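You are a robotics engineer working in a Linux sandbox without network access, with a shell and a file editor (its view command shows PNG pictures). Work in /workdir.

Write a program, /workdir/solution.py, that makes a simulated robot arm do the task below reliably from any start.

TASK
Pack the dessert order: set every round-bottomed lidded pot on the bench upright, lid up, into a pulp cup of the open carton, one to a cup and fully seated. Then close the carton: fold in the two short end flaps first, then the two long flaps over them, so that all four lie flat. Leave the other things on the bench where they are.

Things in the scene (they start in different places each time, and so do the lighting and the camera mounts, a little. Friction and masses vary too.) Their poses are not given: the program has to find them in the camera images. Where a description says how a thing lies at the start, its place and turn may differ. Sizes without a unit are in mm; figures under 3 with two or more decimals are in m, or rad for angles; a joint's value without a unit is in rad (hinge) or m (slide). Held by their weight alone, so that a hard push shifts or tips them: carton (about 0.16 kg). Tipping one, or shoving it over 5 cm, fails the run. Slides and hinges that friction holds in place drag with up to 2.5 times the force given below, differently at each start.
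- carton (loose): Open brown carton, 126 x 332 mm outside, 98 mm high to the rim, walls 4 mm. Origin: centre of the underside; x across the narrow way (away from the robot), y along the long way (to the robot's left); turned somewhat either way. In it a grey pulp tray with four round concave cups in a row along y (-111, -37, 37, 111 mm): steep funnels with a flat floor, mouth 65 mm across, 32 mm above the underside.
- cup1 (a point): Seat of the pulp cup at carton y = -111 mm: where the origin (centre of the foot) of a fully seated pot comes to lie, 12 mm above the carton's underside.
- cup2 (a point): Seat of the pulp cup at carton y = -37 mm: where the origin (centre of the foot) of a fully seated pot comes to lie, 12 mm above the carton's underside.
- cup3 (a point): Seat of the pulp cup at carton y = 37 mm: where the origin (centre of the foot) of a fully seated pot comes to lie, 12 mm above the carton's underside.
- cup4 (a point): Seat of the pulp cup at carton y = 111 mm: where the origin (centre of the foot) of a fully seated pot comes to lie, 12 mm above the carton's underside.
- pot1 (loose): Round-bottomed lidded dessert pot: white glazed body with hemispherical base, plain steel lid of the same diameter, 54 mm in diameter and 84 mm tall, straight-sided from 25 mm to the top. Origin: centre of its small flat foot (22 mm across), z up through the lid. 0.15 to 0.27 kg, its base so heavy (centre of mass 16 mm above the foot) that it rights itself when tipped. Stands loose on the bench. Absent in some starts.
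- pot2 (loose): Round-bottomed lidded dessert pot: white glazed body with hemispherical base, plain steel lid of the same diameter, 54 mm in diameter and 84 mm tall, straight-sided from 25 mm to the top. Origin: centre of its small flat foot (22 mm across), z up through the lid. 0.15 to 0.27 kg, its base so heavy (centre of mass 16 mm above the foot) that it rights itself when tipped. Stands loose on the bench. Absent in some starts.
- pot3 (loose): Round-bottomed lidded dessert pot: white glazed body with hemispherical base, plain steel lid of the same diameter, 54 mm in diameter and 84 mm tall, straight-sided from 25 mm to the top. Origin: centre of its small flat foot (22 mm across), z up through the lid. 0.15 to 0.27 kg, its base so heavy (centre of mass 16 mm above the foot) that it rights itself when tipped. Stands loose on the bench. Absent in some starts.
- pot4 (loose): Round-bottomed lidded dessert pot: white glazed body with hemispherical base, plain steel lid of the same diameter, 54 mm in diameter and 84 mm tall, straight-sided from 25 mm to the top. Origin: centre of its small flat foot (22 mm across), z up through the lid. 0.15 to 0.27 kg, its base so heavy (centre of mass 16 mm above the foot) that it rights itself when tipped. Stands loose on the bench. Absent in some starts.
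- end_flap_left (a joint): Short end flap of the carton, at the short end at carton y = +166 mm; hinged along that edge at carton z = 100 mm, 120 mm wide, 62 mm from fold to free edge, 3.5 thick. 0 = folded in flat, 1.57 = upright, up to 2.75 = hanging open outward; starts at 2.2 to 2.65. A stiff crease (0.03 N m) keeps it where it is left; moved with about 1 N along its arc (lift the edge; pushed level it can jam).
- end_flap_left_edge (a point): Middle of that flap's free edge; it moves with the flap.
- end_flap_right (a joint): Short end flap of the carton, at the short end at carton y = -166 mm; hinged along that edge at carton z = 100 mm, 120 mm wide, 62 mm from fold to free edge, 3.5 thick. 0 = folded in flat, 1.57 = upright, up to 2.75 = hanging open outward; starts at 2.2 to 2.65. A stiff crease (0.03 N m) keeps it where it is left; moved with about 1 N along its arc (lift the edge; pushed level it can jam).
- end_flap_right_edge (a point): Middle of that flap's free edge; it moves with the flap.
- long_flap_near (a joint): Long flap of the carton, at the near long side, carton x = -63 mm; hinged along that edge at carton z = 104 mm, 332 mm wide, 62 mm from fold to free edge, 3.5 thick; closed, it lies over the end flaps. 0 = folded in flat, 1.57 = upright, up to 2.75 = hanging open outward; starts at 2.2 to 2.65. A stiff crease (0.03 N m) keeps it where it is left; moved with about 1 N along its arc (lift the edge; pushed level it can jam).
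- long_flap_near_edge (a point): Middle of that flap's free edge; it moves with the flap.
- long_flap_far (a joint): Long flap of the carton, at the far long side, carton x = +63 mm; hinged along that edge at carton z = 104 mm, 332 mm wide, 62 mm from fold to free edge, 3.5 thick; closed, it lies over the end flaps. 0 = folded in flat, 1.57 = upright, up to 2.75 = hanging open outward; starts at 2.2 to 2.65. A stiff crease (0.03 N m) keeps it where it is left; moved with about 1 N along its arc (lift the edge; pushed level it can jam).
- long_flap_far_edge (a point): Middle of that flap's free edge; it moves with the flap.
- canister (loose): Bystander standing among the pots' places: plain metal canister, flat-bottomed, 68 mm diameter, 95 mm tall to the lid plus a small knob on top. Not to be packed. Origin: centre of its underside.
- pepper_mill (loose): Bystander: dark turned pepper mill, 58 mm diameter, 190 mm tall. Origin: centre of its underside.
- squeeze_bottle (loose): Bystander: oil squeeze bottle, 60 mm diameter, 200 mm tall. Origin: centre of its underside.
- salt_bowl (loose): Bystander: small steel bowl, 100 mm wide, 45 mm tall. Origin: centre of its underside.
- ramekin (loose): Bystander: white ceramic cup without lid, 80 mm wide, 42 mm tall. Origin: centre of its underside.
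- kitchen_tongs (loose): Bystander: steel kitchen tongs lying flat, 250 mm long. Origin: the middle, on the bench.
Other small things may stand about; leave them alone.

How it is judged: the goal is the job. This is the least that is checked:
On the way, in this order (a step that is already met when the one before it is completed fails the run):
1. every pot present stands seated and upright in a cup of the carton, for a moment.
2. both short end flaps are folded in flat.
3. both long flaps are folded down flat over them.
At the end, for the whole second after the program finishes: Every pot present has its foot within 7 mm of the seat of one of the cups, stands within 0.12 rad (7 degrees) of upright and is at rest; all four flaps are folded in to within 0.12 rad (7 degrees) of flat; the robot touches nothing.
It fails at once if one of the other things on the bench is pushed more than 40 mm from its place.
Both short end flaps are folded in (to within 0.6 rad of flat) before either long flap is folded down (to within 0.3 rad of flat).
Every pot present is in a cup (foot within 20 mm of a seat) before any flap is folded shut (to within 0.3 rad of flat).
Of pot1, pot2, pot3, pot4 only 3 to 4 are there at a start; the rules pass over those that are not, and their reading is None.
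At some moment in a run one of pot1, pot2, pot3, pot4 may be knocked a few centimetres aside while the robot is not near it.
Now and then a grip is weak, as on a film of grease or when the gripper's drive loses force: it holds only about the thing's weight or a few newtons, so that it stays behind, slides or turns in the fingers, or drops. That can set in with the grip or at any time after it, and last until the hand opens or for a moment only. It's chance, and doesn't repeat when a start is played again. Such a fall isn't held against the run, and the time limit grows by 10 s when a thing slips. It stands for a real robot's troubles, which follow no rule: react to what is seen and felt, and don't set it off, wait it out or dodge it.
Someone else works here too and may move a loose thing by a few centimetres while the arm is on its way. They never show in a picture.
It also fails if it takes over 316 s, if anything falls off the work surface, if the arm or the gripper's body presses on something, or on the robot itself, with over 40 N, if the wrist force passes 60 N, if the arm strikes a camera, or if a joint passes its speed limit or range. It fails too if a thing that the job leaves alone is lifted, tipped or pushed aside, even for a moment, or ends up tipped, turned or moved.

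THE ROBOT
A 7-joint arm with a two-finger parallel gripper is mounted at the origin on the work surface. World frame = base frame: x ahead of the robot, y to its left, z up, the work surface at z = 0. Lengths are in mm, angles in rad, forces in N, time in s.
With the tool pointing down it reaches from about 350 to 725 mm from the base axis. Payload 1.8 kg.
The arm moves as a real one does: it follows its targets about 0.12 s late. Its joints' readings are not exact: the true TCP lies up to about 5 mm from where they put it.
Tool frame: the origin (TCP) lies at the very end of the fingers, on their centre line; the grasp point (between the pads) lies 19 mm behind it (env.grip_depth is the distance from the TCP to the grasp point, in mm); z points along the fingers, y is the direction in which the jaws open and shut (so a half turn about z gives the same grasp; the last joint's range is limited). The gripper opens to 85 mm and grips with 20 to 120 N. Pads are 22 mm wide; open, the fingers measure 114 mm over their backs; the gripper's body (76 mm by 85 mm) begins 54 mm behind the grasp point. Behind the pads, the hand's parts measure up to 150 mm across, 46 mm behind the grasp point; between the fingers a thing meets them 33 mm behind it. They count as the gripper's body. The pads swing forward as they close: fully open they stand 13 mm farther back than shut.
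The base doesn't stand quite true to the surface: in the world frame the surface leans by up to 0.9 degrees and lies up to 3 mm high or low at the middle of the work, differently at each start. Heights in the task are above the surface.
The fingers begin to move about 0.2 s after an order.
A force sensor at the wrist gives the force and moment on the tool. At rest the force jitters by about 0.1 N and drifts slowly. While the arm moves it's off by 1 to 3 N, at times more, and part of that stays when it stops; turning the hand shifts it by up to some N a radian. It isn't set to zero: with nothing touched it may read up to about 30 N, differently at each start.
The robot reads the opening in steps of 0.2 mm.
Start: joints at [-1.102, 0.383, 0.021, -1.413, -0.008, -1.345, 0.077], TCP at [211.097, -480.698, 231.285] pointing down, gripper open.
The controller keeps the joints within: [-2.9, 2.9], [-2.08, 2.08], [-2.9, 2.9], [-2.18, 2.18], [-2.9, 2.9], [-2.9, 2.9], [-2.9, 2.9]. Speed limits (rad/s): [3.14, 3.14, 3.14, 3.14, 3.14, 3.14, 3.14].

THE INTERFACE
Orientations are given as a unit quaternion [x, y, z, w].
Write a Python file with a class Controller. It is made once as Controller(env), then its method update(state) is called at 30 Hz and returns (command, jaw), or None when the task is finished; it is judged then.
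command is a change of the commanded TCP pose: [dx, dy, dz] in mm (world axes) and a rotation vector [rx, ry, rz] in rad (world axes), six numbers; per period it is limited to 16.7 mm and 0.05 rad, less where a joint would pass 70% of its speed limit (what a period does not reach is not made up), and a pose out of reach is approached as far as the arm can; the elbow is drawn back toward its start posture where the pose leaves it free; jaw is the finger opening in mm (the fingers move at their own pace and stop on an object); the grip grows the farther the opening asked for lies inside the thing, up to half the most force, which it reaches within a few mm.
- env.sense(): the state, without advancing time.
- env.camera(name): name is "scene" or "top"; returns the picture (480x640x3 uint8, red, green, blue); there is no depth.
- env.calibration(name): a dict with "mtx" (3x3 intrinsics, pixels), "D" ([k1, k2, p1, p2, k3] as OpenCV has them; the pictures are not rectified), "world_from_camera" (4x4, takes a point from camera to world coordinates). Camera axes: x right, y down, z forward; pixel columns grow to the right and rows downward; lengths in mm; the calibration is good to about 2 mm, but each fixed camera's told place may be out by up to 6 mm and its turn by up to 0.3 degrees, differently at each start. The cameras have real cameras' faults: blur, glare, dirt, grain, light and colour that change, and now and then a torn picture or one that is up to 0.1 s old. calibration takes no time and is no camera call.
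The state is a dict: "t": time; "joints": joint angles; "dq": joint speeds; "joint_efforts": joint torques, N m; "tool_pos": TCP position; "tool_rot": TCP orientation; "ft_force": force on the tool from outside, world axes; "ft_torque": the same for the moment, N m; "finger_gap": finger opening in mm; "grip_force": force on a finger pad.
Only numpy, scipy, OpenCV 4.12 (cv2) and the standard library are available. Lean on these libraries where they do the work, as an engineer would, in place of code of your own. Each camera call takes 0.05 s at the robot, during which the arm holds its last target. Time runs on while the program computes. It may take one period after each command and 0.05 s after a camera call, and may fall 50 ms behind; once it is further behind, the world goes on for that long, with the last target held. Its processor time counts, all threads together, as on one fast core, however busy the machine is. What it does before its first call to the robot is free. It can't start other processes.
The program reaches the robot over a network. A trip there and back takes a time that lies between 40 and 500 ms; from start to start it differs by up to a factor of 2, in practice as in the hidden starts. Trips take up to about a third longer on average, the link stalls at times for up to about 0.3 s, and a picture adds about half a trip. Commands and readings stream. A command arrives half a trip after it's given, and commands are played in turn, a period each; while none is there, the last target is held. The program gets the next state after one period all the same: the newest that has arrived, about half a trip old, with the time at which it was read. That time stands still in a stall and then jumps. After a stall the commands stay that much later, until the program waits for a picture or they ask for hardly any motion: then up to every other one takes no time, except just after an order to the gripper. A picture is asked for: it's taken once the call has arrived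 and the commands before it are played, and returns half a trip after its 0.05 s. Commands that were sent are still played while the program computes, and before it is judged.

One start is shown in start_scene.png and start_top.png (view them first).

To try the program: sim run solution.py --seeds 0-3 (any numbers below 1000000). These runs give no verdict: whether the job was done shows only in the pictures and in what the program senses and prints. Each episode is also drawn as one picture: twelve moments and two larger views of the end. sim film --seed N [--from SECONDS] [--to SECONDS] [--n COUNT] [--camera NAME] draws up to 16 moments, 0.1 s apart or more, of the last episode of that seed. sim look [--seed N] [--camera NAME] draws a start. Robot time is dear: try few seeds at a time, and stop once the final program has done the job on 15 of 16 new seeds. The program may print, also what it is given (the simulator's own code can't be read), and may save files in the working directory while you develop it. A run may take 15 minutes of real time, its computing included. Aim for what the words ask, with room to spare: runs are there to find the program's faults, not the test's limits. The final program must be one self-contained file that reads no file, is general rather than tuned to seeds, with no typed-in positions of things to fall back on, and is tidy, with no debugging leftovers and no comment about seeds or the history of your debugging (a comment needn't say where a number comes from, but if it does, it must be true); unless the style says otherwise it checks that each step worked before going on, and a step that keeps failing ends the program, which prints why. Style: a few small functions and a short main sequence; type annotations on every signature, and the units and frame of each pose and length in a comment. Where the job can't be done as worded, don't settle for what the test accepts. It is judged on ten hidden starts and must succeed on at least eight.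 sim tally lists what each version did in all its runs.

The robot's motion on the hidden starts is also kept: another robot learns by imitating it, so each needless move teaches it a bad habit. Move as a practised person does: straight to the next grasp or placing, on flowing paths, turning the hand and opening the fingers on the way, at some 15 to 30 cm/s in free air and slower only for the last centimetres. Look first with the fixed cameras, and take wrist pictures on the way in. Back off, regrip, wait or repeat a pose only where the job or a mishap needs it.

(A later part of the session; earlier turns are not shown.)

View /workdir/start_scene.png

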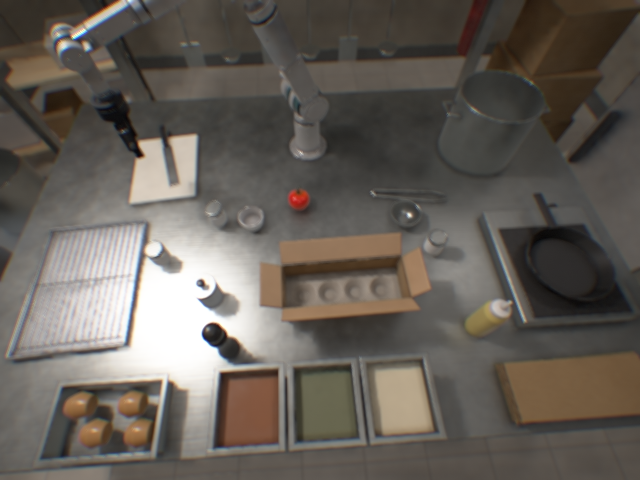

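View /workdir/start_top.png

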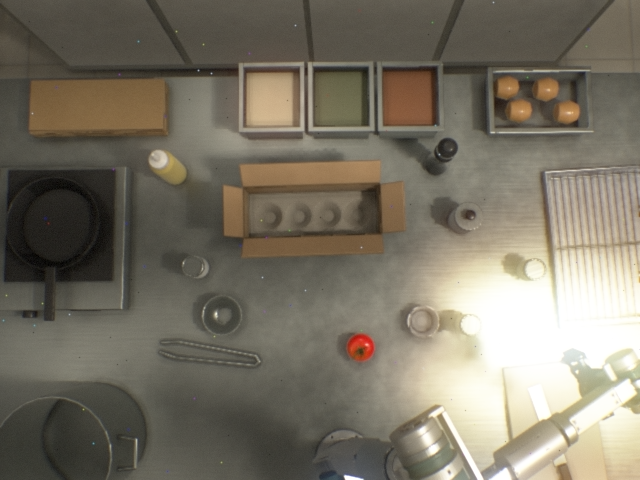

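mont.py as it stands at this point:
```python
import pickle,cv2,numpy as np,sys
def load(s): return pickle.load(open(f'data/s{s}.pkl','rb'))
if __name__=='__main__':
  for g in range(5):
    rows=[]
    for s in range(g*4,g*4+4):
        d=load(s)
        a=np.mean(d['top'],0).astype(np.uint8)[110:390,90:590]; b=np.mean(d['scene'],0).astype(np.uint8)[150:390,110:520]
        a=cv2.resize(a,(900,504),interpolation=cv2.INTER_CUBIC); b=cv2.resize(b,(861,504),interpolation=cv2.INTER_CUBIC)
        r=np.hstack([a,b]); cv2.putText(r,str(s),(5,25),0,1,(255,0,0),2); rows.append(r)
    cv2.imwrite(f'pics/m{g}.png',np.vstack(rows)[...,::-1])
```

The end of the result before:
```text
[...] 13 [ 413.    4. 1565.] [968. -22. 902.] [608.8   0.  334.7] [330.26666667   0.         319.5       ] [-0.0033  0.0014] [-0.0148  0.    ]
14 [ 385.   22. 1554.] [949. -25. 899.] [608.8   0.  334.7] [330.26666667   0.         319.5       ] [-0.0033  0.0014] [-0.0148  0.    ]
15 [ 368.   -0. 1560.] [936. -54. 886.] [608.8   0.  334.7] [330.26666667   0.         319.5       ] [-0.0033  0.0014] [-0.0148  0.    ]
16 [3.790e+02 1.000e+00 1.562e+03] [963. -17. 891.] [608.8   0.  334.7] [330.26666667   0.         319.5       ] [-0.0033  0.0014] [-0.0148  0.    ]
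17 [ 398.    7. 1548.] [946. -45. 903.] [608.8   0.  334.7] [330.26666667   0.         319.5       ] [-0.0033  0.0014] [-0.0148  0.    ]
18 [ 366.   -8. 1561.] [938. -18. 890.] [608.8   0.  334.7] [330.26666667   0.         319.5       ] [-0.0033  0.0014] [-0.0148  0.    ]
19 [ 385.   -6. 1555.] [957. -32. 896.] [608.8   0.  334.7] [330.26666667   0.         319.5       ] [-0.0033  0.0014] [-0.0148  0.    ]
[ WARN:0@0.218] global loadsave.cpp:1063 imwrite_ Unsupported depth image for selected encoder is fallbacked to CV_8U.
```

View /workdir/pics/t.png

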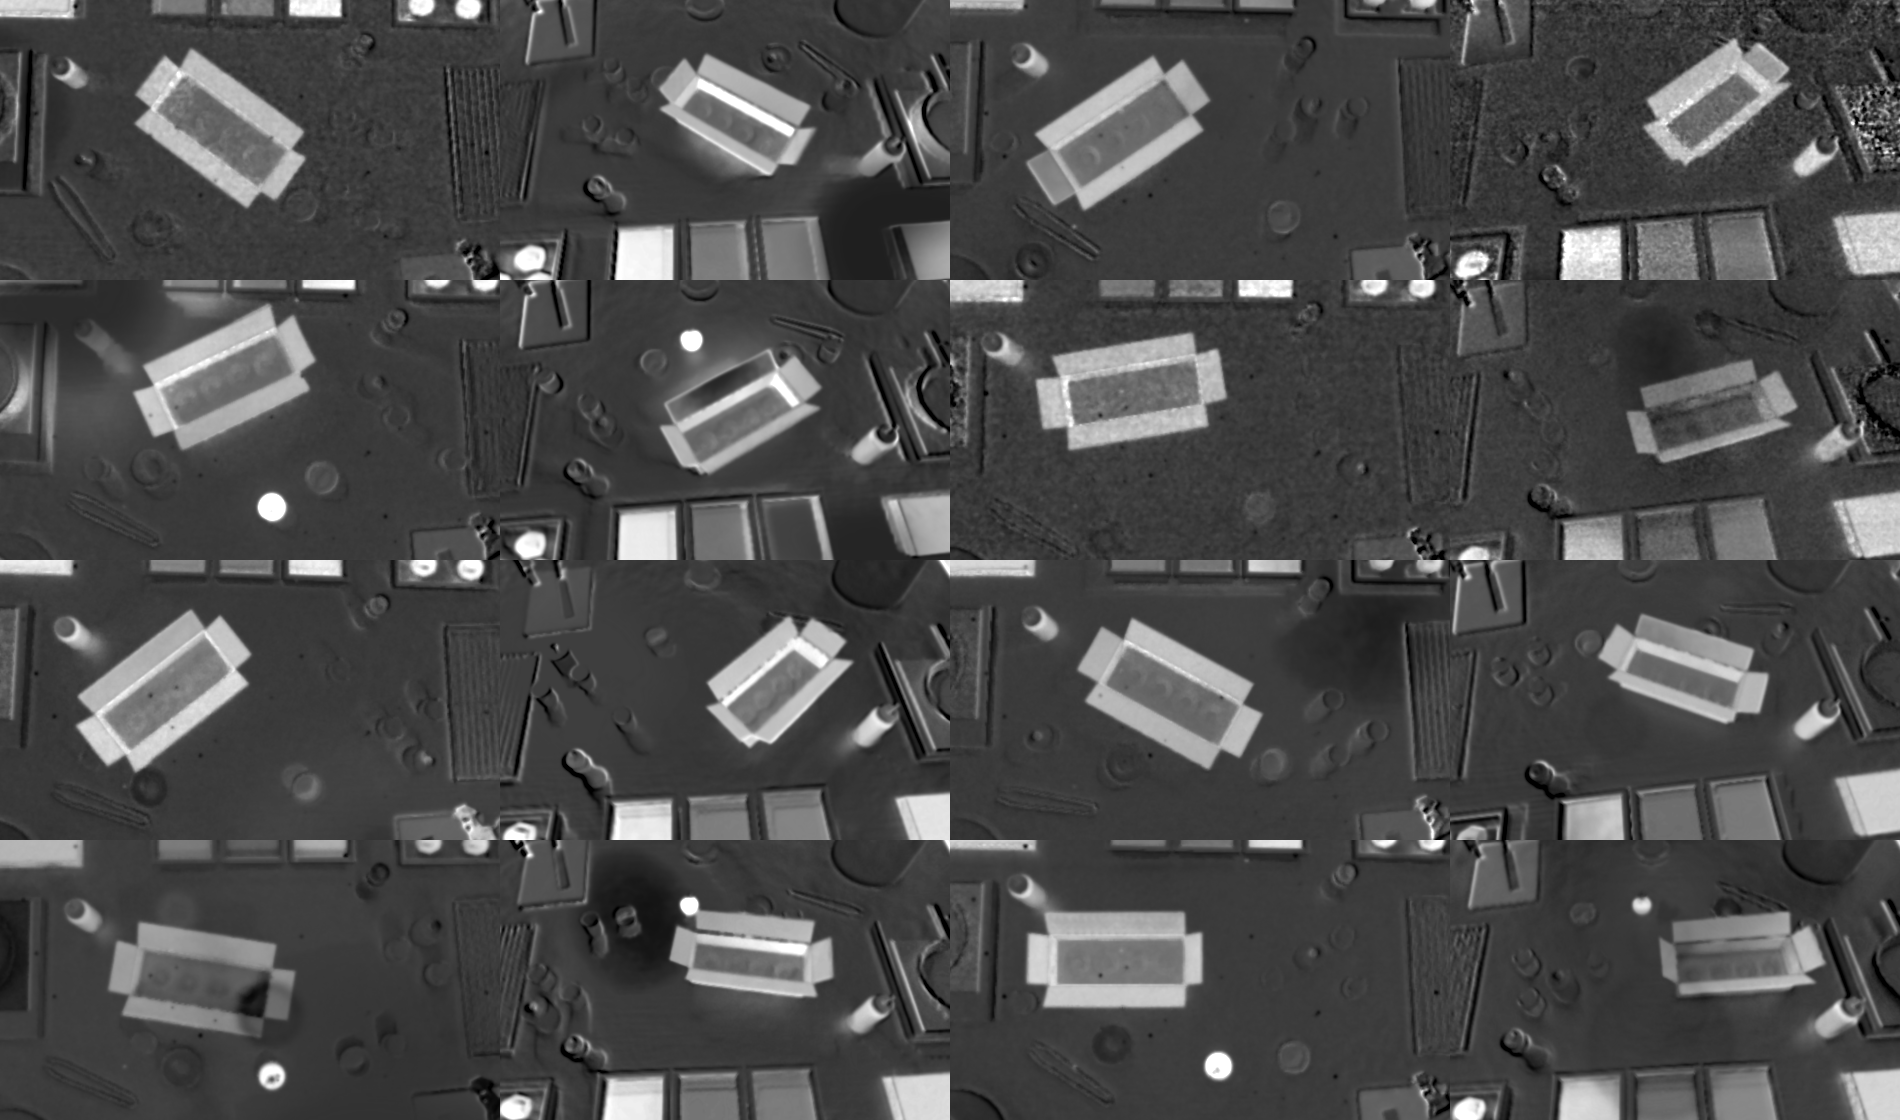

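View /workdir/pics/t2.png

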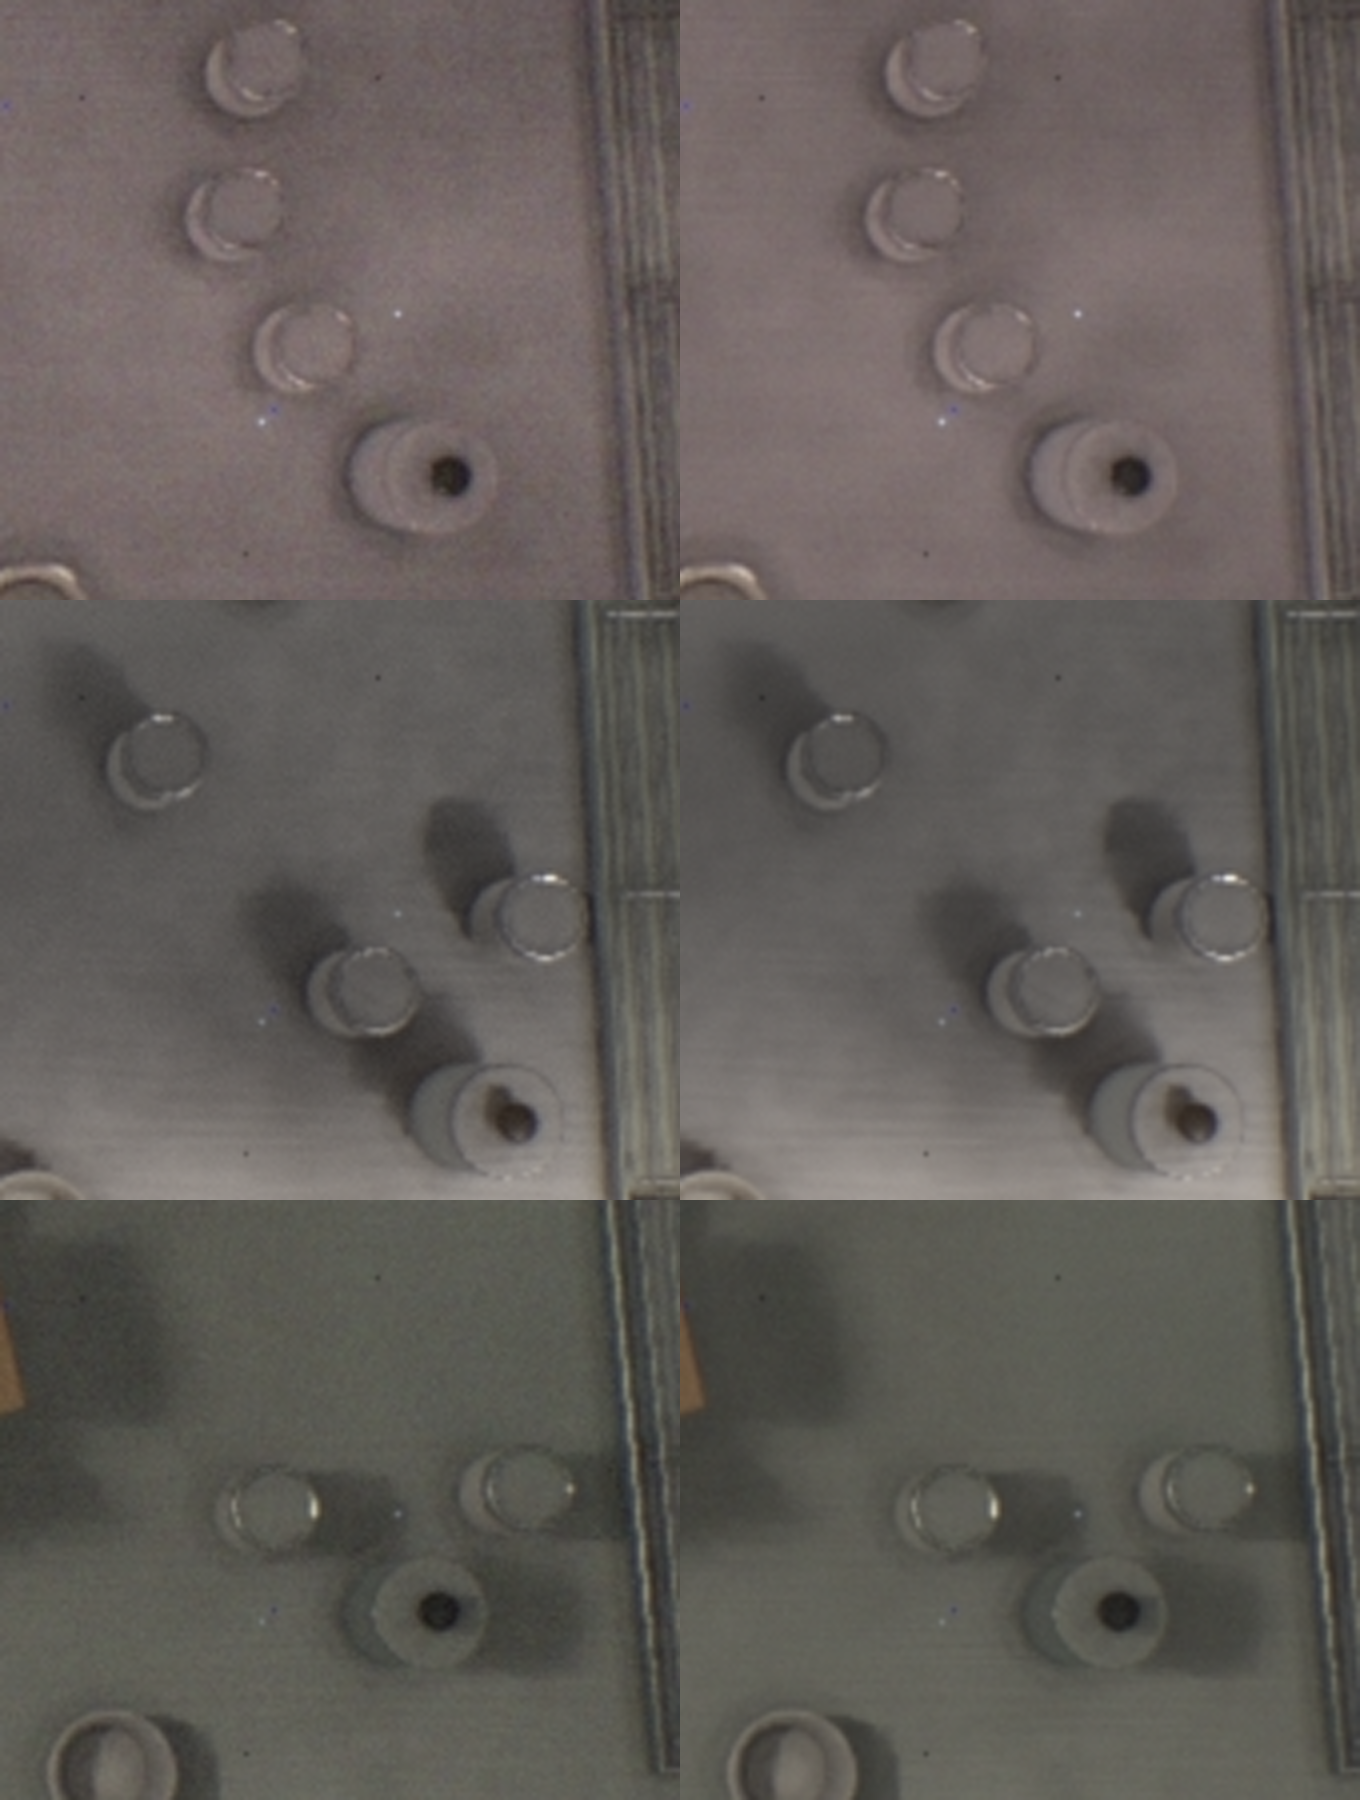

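```bash
cd /workdir; cat > vis.py <<'E'
from __future__ import annotations
from dataclasses import dataclass, field, replace
import cv2
import numpy as np
from scipy import ndimage, optimize
from scipy.spatial.transform import Rotation
cv2.setNumThreads(1)
Array=np.ndarray
UP=np.array([0.,0.,1.])

class Camera:
    def __init__(self, cal):
        self.mtx, self.dist = cal["mtx"], cal["D"]
        self.rot = cal["world_from_camera"][:3,:3]
        self.pos = cal["world_from_camera"][:3,3].copy()
    def project(self, points):
        local=(points-self.pos)@self.rot
        xy=local[...,:2]/local[...,2:]
        r2=(xy**2).sum(-1,keepdims=True)
        return xy*(1+self.dist[0]*r2+self.dist[1]*r2**2)*self.mtx.diagonal()[:2]+self.mtx[:2,2]

def sample(image, px):
    px=px.astype(np.float32)
    return cv2.remap(image, px[...,0], px[...,1], cv2.INTER_LINEAR, borderMode=cv2.BORDER_REPLICATE)

def grid(lo,hi,step,z):
    x,y=np.meshgrid(np.arange(lo[0],hi[0],step),np.arange(lo[1],hi[1],step),indexing='ij')
    return np.dstack([x,y,np.full(x.shape,z)])

def brownness(rgb):
    log=np.log(cv2.GaussianBlur(rgb.astype(np.float32),(0,0),0.8)+8)
    b=log[...,0]-log[...,2]
    return b-np.median(b[::8,::8])

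# outward direction, hinge offset, hinge height, half width
FLAPS=[((0,1),166,100,60),((0,-1),166,100,60),((-1,0),63,104,166),((1,0),63,104,166)]
@dataclass
class Carton:
    pos: Array
    yaw: float
    angles: Array
    def world(self, local):
        c,s=np.cos(self.yaw),np.sin(self.yaw)
        return local@np.array([[c,s,0],[-s,c,0],[0,0,1]])+self.pos
    def faces(self):
        faces=[]
        for ((ox,oy),off,z,half),a in zip(FLAPS,self.angles):
            out,along=np.array([ox,oy,0]),np.array([-oy,ox,0])*half
            hinge=out*off+z*UP
            edge=hinge+62*(np.sin(a)*UP-np.cos(a)*out)
            for far in (edge,out*off):
                faces.append([hinge-along,hinge+along,far+along,far-along])
        return self.world(np.array(faces))

def find_carton(cam,brown):
    g=grid((200,-550),(900,550),6,125)
    view=np.clip(sample(brown,cam.project(g)),0,0.3)
    t=grid((-240,-240),(241,241),6,0)
    view=cv2.copyMakeBorder(view,40,40,40,40,cv2.BORDER_CONSTANT,0)
    best=None
    for yaw in np.arange(-0.9,0.91,0.075):
        x=abs(t[...,0]*np.cos(yaw)+t[...,1]*np.sin(yaw)); y=abs(t[...,1]*np.cos(yaw)-t[...,0]*np.sin(yaw))
        box=lambda m:((x<110+m)&(y<166+m))|((x<60+m)&(y<212+m))
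        tpl=box(0)*2.-box(25)*1.0-((x<55)&(y<155))*1.
        sc=cv2.matchTemplate(view,tpl.astype(np.float32),cv2.TM_CCORR)
        i=np.unravel_index(sc.argmax(),sc.shape)
        if best is None or sc[i]>best[0]: best=(sc[i],g[i]*[1,1,0],yaw)
    return Carton(best[1],best[2],np.full(4,2.42))

def silhouette(cam,faces):
    m=np.zeros((480,640),np.uint8)
    for f in cam.project(faces): cv2.fillConvexPoly(m,cv2.convexHull(np.round(f*16).astype(np.int32)),255,shift=4)
    return m

T=np.linspace(0.08,0.92,12)[:,None]
def outline(carton):
    f=carton.faces(); n=np.roll(f,-1,1)
    return (f[:,:,None]*(1-T)+n[:,:,None]*T).reshape(-1,3)

def match_edges(cam,brown,carton,reach):
    px=cam.project(outline(carton))
    tan=np.gradient(px.reshape(-1,len(T),2),axis=1).reshape(-1,2)
    nor=tan[:,::-1]*[1,-1]/np.linalg.norm(tan,axis=1,keepdims=True)
    mask=silhouette(cam,carton.faces())
    side=sample(mask,px[:,None]+nor[:,None]*np.array([-2.,2.])[:,None])>127
    idx=np.flatnonzero(side[:,0]!=side[:,1])
    nor=(nor*np.where(side[:,:1],1,-1))[idx]; px=px[idx]
    s=np.arange(-reach-1,reach+1.01,0.25)
    prof=sample(brown,px[:,None]+nor[:,None]*s[:,None])
    drop=prof[:,:-8]-prof[:,8:]
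    k=drop.argmax(1)
    good=(drop.max(1)>0.07)&(k>0)&(k<drop.shape[1]-1)
    return idx[good],(px+nor*s[4:-4][k,None])[good],nor[good],len(idx)

def fit_carton(cams,browns,carton,shift=False,reaches=(8,4,2.5)):
    x=np.r_[carton.pos,carton.yaw,carton.angles,0,0,0]; x0=x.copy()
    sig=np.r_[50,50,3 if shift else .01,.3,[.3]*4,[8 if shift else .01]*3]
    mk=lambda x,i:Carton(x[:3]+i*x[8:],x[3],x[4:8])
    for reach in reaches:
        ms=[match_edges(c,b,mk(x,i),reach) for i,(c,b) in enumerate(zip(cams,browns))]
        def res(x):
            r=[((c.project(outline(mk(x,i))[m[0]])-m[1])*m[2]).sum(1) for i,(c,m) in enumerate(zip(cams,ms))]
            return np.concatenate(r+[(x-x0)/sig])
        r=optimize.least_squares(res,x,loss='cauchy',f_scale=reach/5,x_scale=sig,max_nfev=6); x=r.x
    return mk(x,0),x[8:],[(len(m[0]),m[3]) for m in ms],np.median(abs(r.fun))
E
cat > t_carton.py <<'E'
from mont import *
from vis import *
import time
np.set_printoptions(precision=2,suppress=True,linewidth=200)
tiles=[]
for s in range(20):
    d=load(s); cams=[Camera(d['cal_'+c]) for c in('top','scene')]
    t=time.time(); br=[brownness(d[c][0]) for c in('top','scene')]
    c0=find_carton(cams[0],br[0]); t1=time.time()
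    c1,_,n,e=fit_carton(cams[:1],br[:1],c0); t2=time.time()
    c2,sh,n2,e2=fit_carton(cams,br,c1,True); t3=time.time()
    print(s,c1.pos,round(c1.yaw,3),c1.angles,n,round(e,2),'|',c2.pos-c1.pos,round(c2.yaw-c1.yaw,3),c2.angles-c1.angles,sh,n2,round(e2,2),np.diff([t,t1,t2,t3]))
    cams[1].pos-=sh
    if s<12:
      r=[]
      for cam,c in zip(cams,('top','scene')):
        im=cv2.resize(d[c][0],None,fx=2,fy=2,interpolation=cv2.INTER_CUBIC)
        for f in cam.project(c2.faces()[::2]): cv2.polylines(im,[np.round((f*2+.5)*16).astype(np.int32)],True,(0,255,0),1,cv2.LINE_AA,4)
        u,v=(cam.project(c2.pos+100*UP)*2).astype(int); r.append(im[v-160:v+160,u-220:u+220])
      tiles.append(np.hstack(r))
cv2.imwrite('pics/t.png',np.hstack([np.vstack(tiles[:6]),np.vstack(tiles[6:])])[...,::-1])
E
OMP_NUM_THREADS=1 python3 t_carton.py
```

View /workdir/pics/t.png

```text
0 [567.62 168.11  -0.  ] -0.097 [2.17 2.81 2.68 2.35] [(214, 249)] 0.47 | [ 0.58  0.59 -5.17] -0.0 [0.04 0.02 0.01 0.01] [-20.99  -4.66  -1.33] [(207, 247), (206, 245)] 0.53 [0.07 0.04 0.08]
1 [589.68  12.42  -0.  ] 0.211 [2.28 2.62 2.55 2.57] [(210, 211)] 0.44 | [ 0.59  0.45 -8.69] 0.0 [ 0.01  0.13 -0.    0.11] [ -1.13 -11.67  -9.25] [(206, 207), (176, 205)] 0.39 [0.04 0.04 0.08]
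2 [538.53  61.03  -0.  ] -0.619 [2.19 2.34 2.64 2.39] [(223, 244)] 0.52 | [ 1.02  0.77 -7.8 ] 0.002 [0.01 0.03 0.01 0.02] [-11.06   2.45  13.02] [(224, 241), (215, 240)] 0.37 [0.04 0.05 0.08]
3 [586.1   72.28  -0.  ] 0.47 [2.47 2.24 2.67 2.24] [(200, 211)] 0.35 | [-1.4   0.4  -2.48] -0.007 [-0.02  0.04 -0.04  0.1 ] [0.2  4.5  9.55] [(203, 211), (190, 202)] 0.58 [0.05 0.04 0.08]
4 [544.92 107.47   0.  ] -0.138 [2.37 2.53 2.25 2.65] [(233, 246)] 0.34 | [-0.72 -0.12  3.65] 0.002 [-0.04 -0.01 -0.01  0.04] [1.29 2.51 3.22] [(231, 244), (193, 207)] 0.4 [0.05 0.05 0.09]
5 [598.81  97.95   0.  ] 0.225 [2.7  2.29 2.68 2.34] [(200, 211)] 0.28 | [-0.99 -0.14  5.1 ] -0.0 [-0.04 -0.01 -0.01 -0.  ] [ -4.91  -2.76 -13.62] [(200, 209), (173, 216)] 0.33 [0.05 0.04 0.09]
6 [578.95 149.04   0.  ] 0.182 [2.5  2.63 2.71 2.29] [(215, 237)] 0.4 | [-0.66 -0.41  1.63] 0.001 [-0.01 -0.01 -0.03  0.03] [ 1.51  5.77 -4.19] [(230, 237), (191, 213)] 0.33 [0.05 0.03 0.08]
7 [501.44 215.6   -0.  ] 0.086 [2.46 2.48 2.6  2.16] [(207, 238)] 0.52 | [-0.06 -0.36 -0.55] -0.001 [ 0.04 -0.01 -0.02  0.01] [-0.46  1.51 13.54] [(210, 241), (185, 207)] 0.47 [0.04 0.04 0.08]
8 [517.37 184.35  -0.  ] 0.688 [2.32 2.44 2.45 2.51] [(207, 208)] 0.22 | [ 0.25  0.76 -4.51] 0.001 [ 0.01  0.04 -0.    0.02] [ 1.01  1.21 -1.42] [(211, 212), (169, 193)] 0.25 [0.05 0.05 0.1 ]
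9 [564.52 -49.5    0.  ] -0.319 [2.5  2.54 2.37 2.3 ] [(203, 207)] 0.55 | [ 0.43 -0.   -0.45] 0.001 [-0.    0.01  0.01 -0.02] [-15.08  -0.49  -3.56] [(203, 206), (231, 245)] 0.55 [0.05 0.05 0.09]
10 [602.42 -24.08  -0.  ] -0.469 [2.23 2.34 2.58 3.08] [(211, 213)] 0.35 | [ 0.1  -0.31 -1.97] -0.001 [ 0.02 -0.    0.01 -0.31] [-1.4   1.89  0.34] [(209, 209), (222, 239)] 0.41 [0.04 0.04 0.1 ]
11 [497.12 130.13  -0.  ] -0.172 [2.26 2.68 2.48 2.51] [(218, 247)] 0.32 | [ 0.25 -0.13 -1.78] 0.001 [ 0.01 -0.01  0.01 -0.01] [-0.7  -0.23 -8.23] [(215, 247), (191, 208)] 0.41 [0.05 0.04 0.11]
12 [552.2   46.81  -0.  ] 0.031 [2.5  3.46 2.45 2.24] [(201, 206)] 0.33 | [-0.03  0.24 -4.89] -0.002 [ 0.02 -0.84 -0.01  0.02] [-2.57 -5.09  3.14] [(198, 207), (201, 216)] 0.44 [0.05 0.04 0.1 ]
13 [558.67  83.79  -0.  ] 0.216 [2.35 2.35 2.55 2.43] [(193, 211)] 0.26 | [-0.34  0.19  0.4 ] -0.002 [-0.01  0.   -0.01  0.18] [-9.62 -2.    0.78] [(196, 208), (203, 235)] 0.41 [0.05 0.05 0.11]
14 [496.5  184.06  -0.  ] 0.607 [2.85 2.55 2.53 2.17] [(211, 212)] 0.36 | [-0.05  0.73 -6.06] 0.001 [-0.01  0.06 -0.01  0.05] [ 6.85 -2.34 22.28] [(212, 213), (171, 189)] 0.48 [0.05 0.05 0.09]
15 [509.7   85.13  -0.  ] -0.482 [3.3  3.56 2.73 2.35] [(224, 243)] 0.63 | [  2.44   2.39 -19.95] -0.004 [-0.06 -0.31  0.06  0.05] [-0.68 -9.51 31.89] [(226, 241), (161, 211)] 0.42 [0.05 0.04 0.09]
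16 [578.75 149.73   0.  ] 0.174 [2.29 2.68 2.64 2.44] [(222, 236)] 0.47 | [-2.14 -0.72  2.23] 0.007 [-0.01 -0.   -0.06  0.08] [ 4.75  8.82 -3.4 ] [(232, 235), (175, 203)] 0.39 [0.03 0.03 0.07]
17 [564.46  53.17   0.  ] -0.458 [2.47 2.57 2.59 2.44] [(230, 235)] 0.39 | [-2.16 -0.23  8.54] -0.002 [-0.04 -0.07 -0.04  0.04] [  6.35  -8.04 -12.58] [(229, 231), (194, 211)] 0.51 [0.03 0.03 0.06]
18 [526.29 217.82  -0.  ] 0.026 [2.14 2.42 2.63 2.43] [(212, 229)] 0.4 | [ 1.13  0.38 -7.37] 0.002 [ 0.05 -0.05  0.01 -0.02] [-1.65 -0.83  5.75] [(231, 240), (172, 206)] 0.47 [0.03 0.03 0.08]
19 [524.68 119.21  -0.  ] -0.232 [2.24 2.61 2.36 2.48] [(241, 250)] 0.47 | [-0.07 -0.02 -0.11] -0.0 [-0.01 -0.01 -0.    0.01] [-8.57 -5.17  5.65] [(242, 251), (190, 208)] 0.36 [0.03 0.04 0.07]
```

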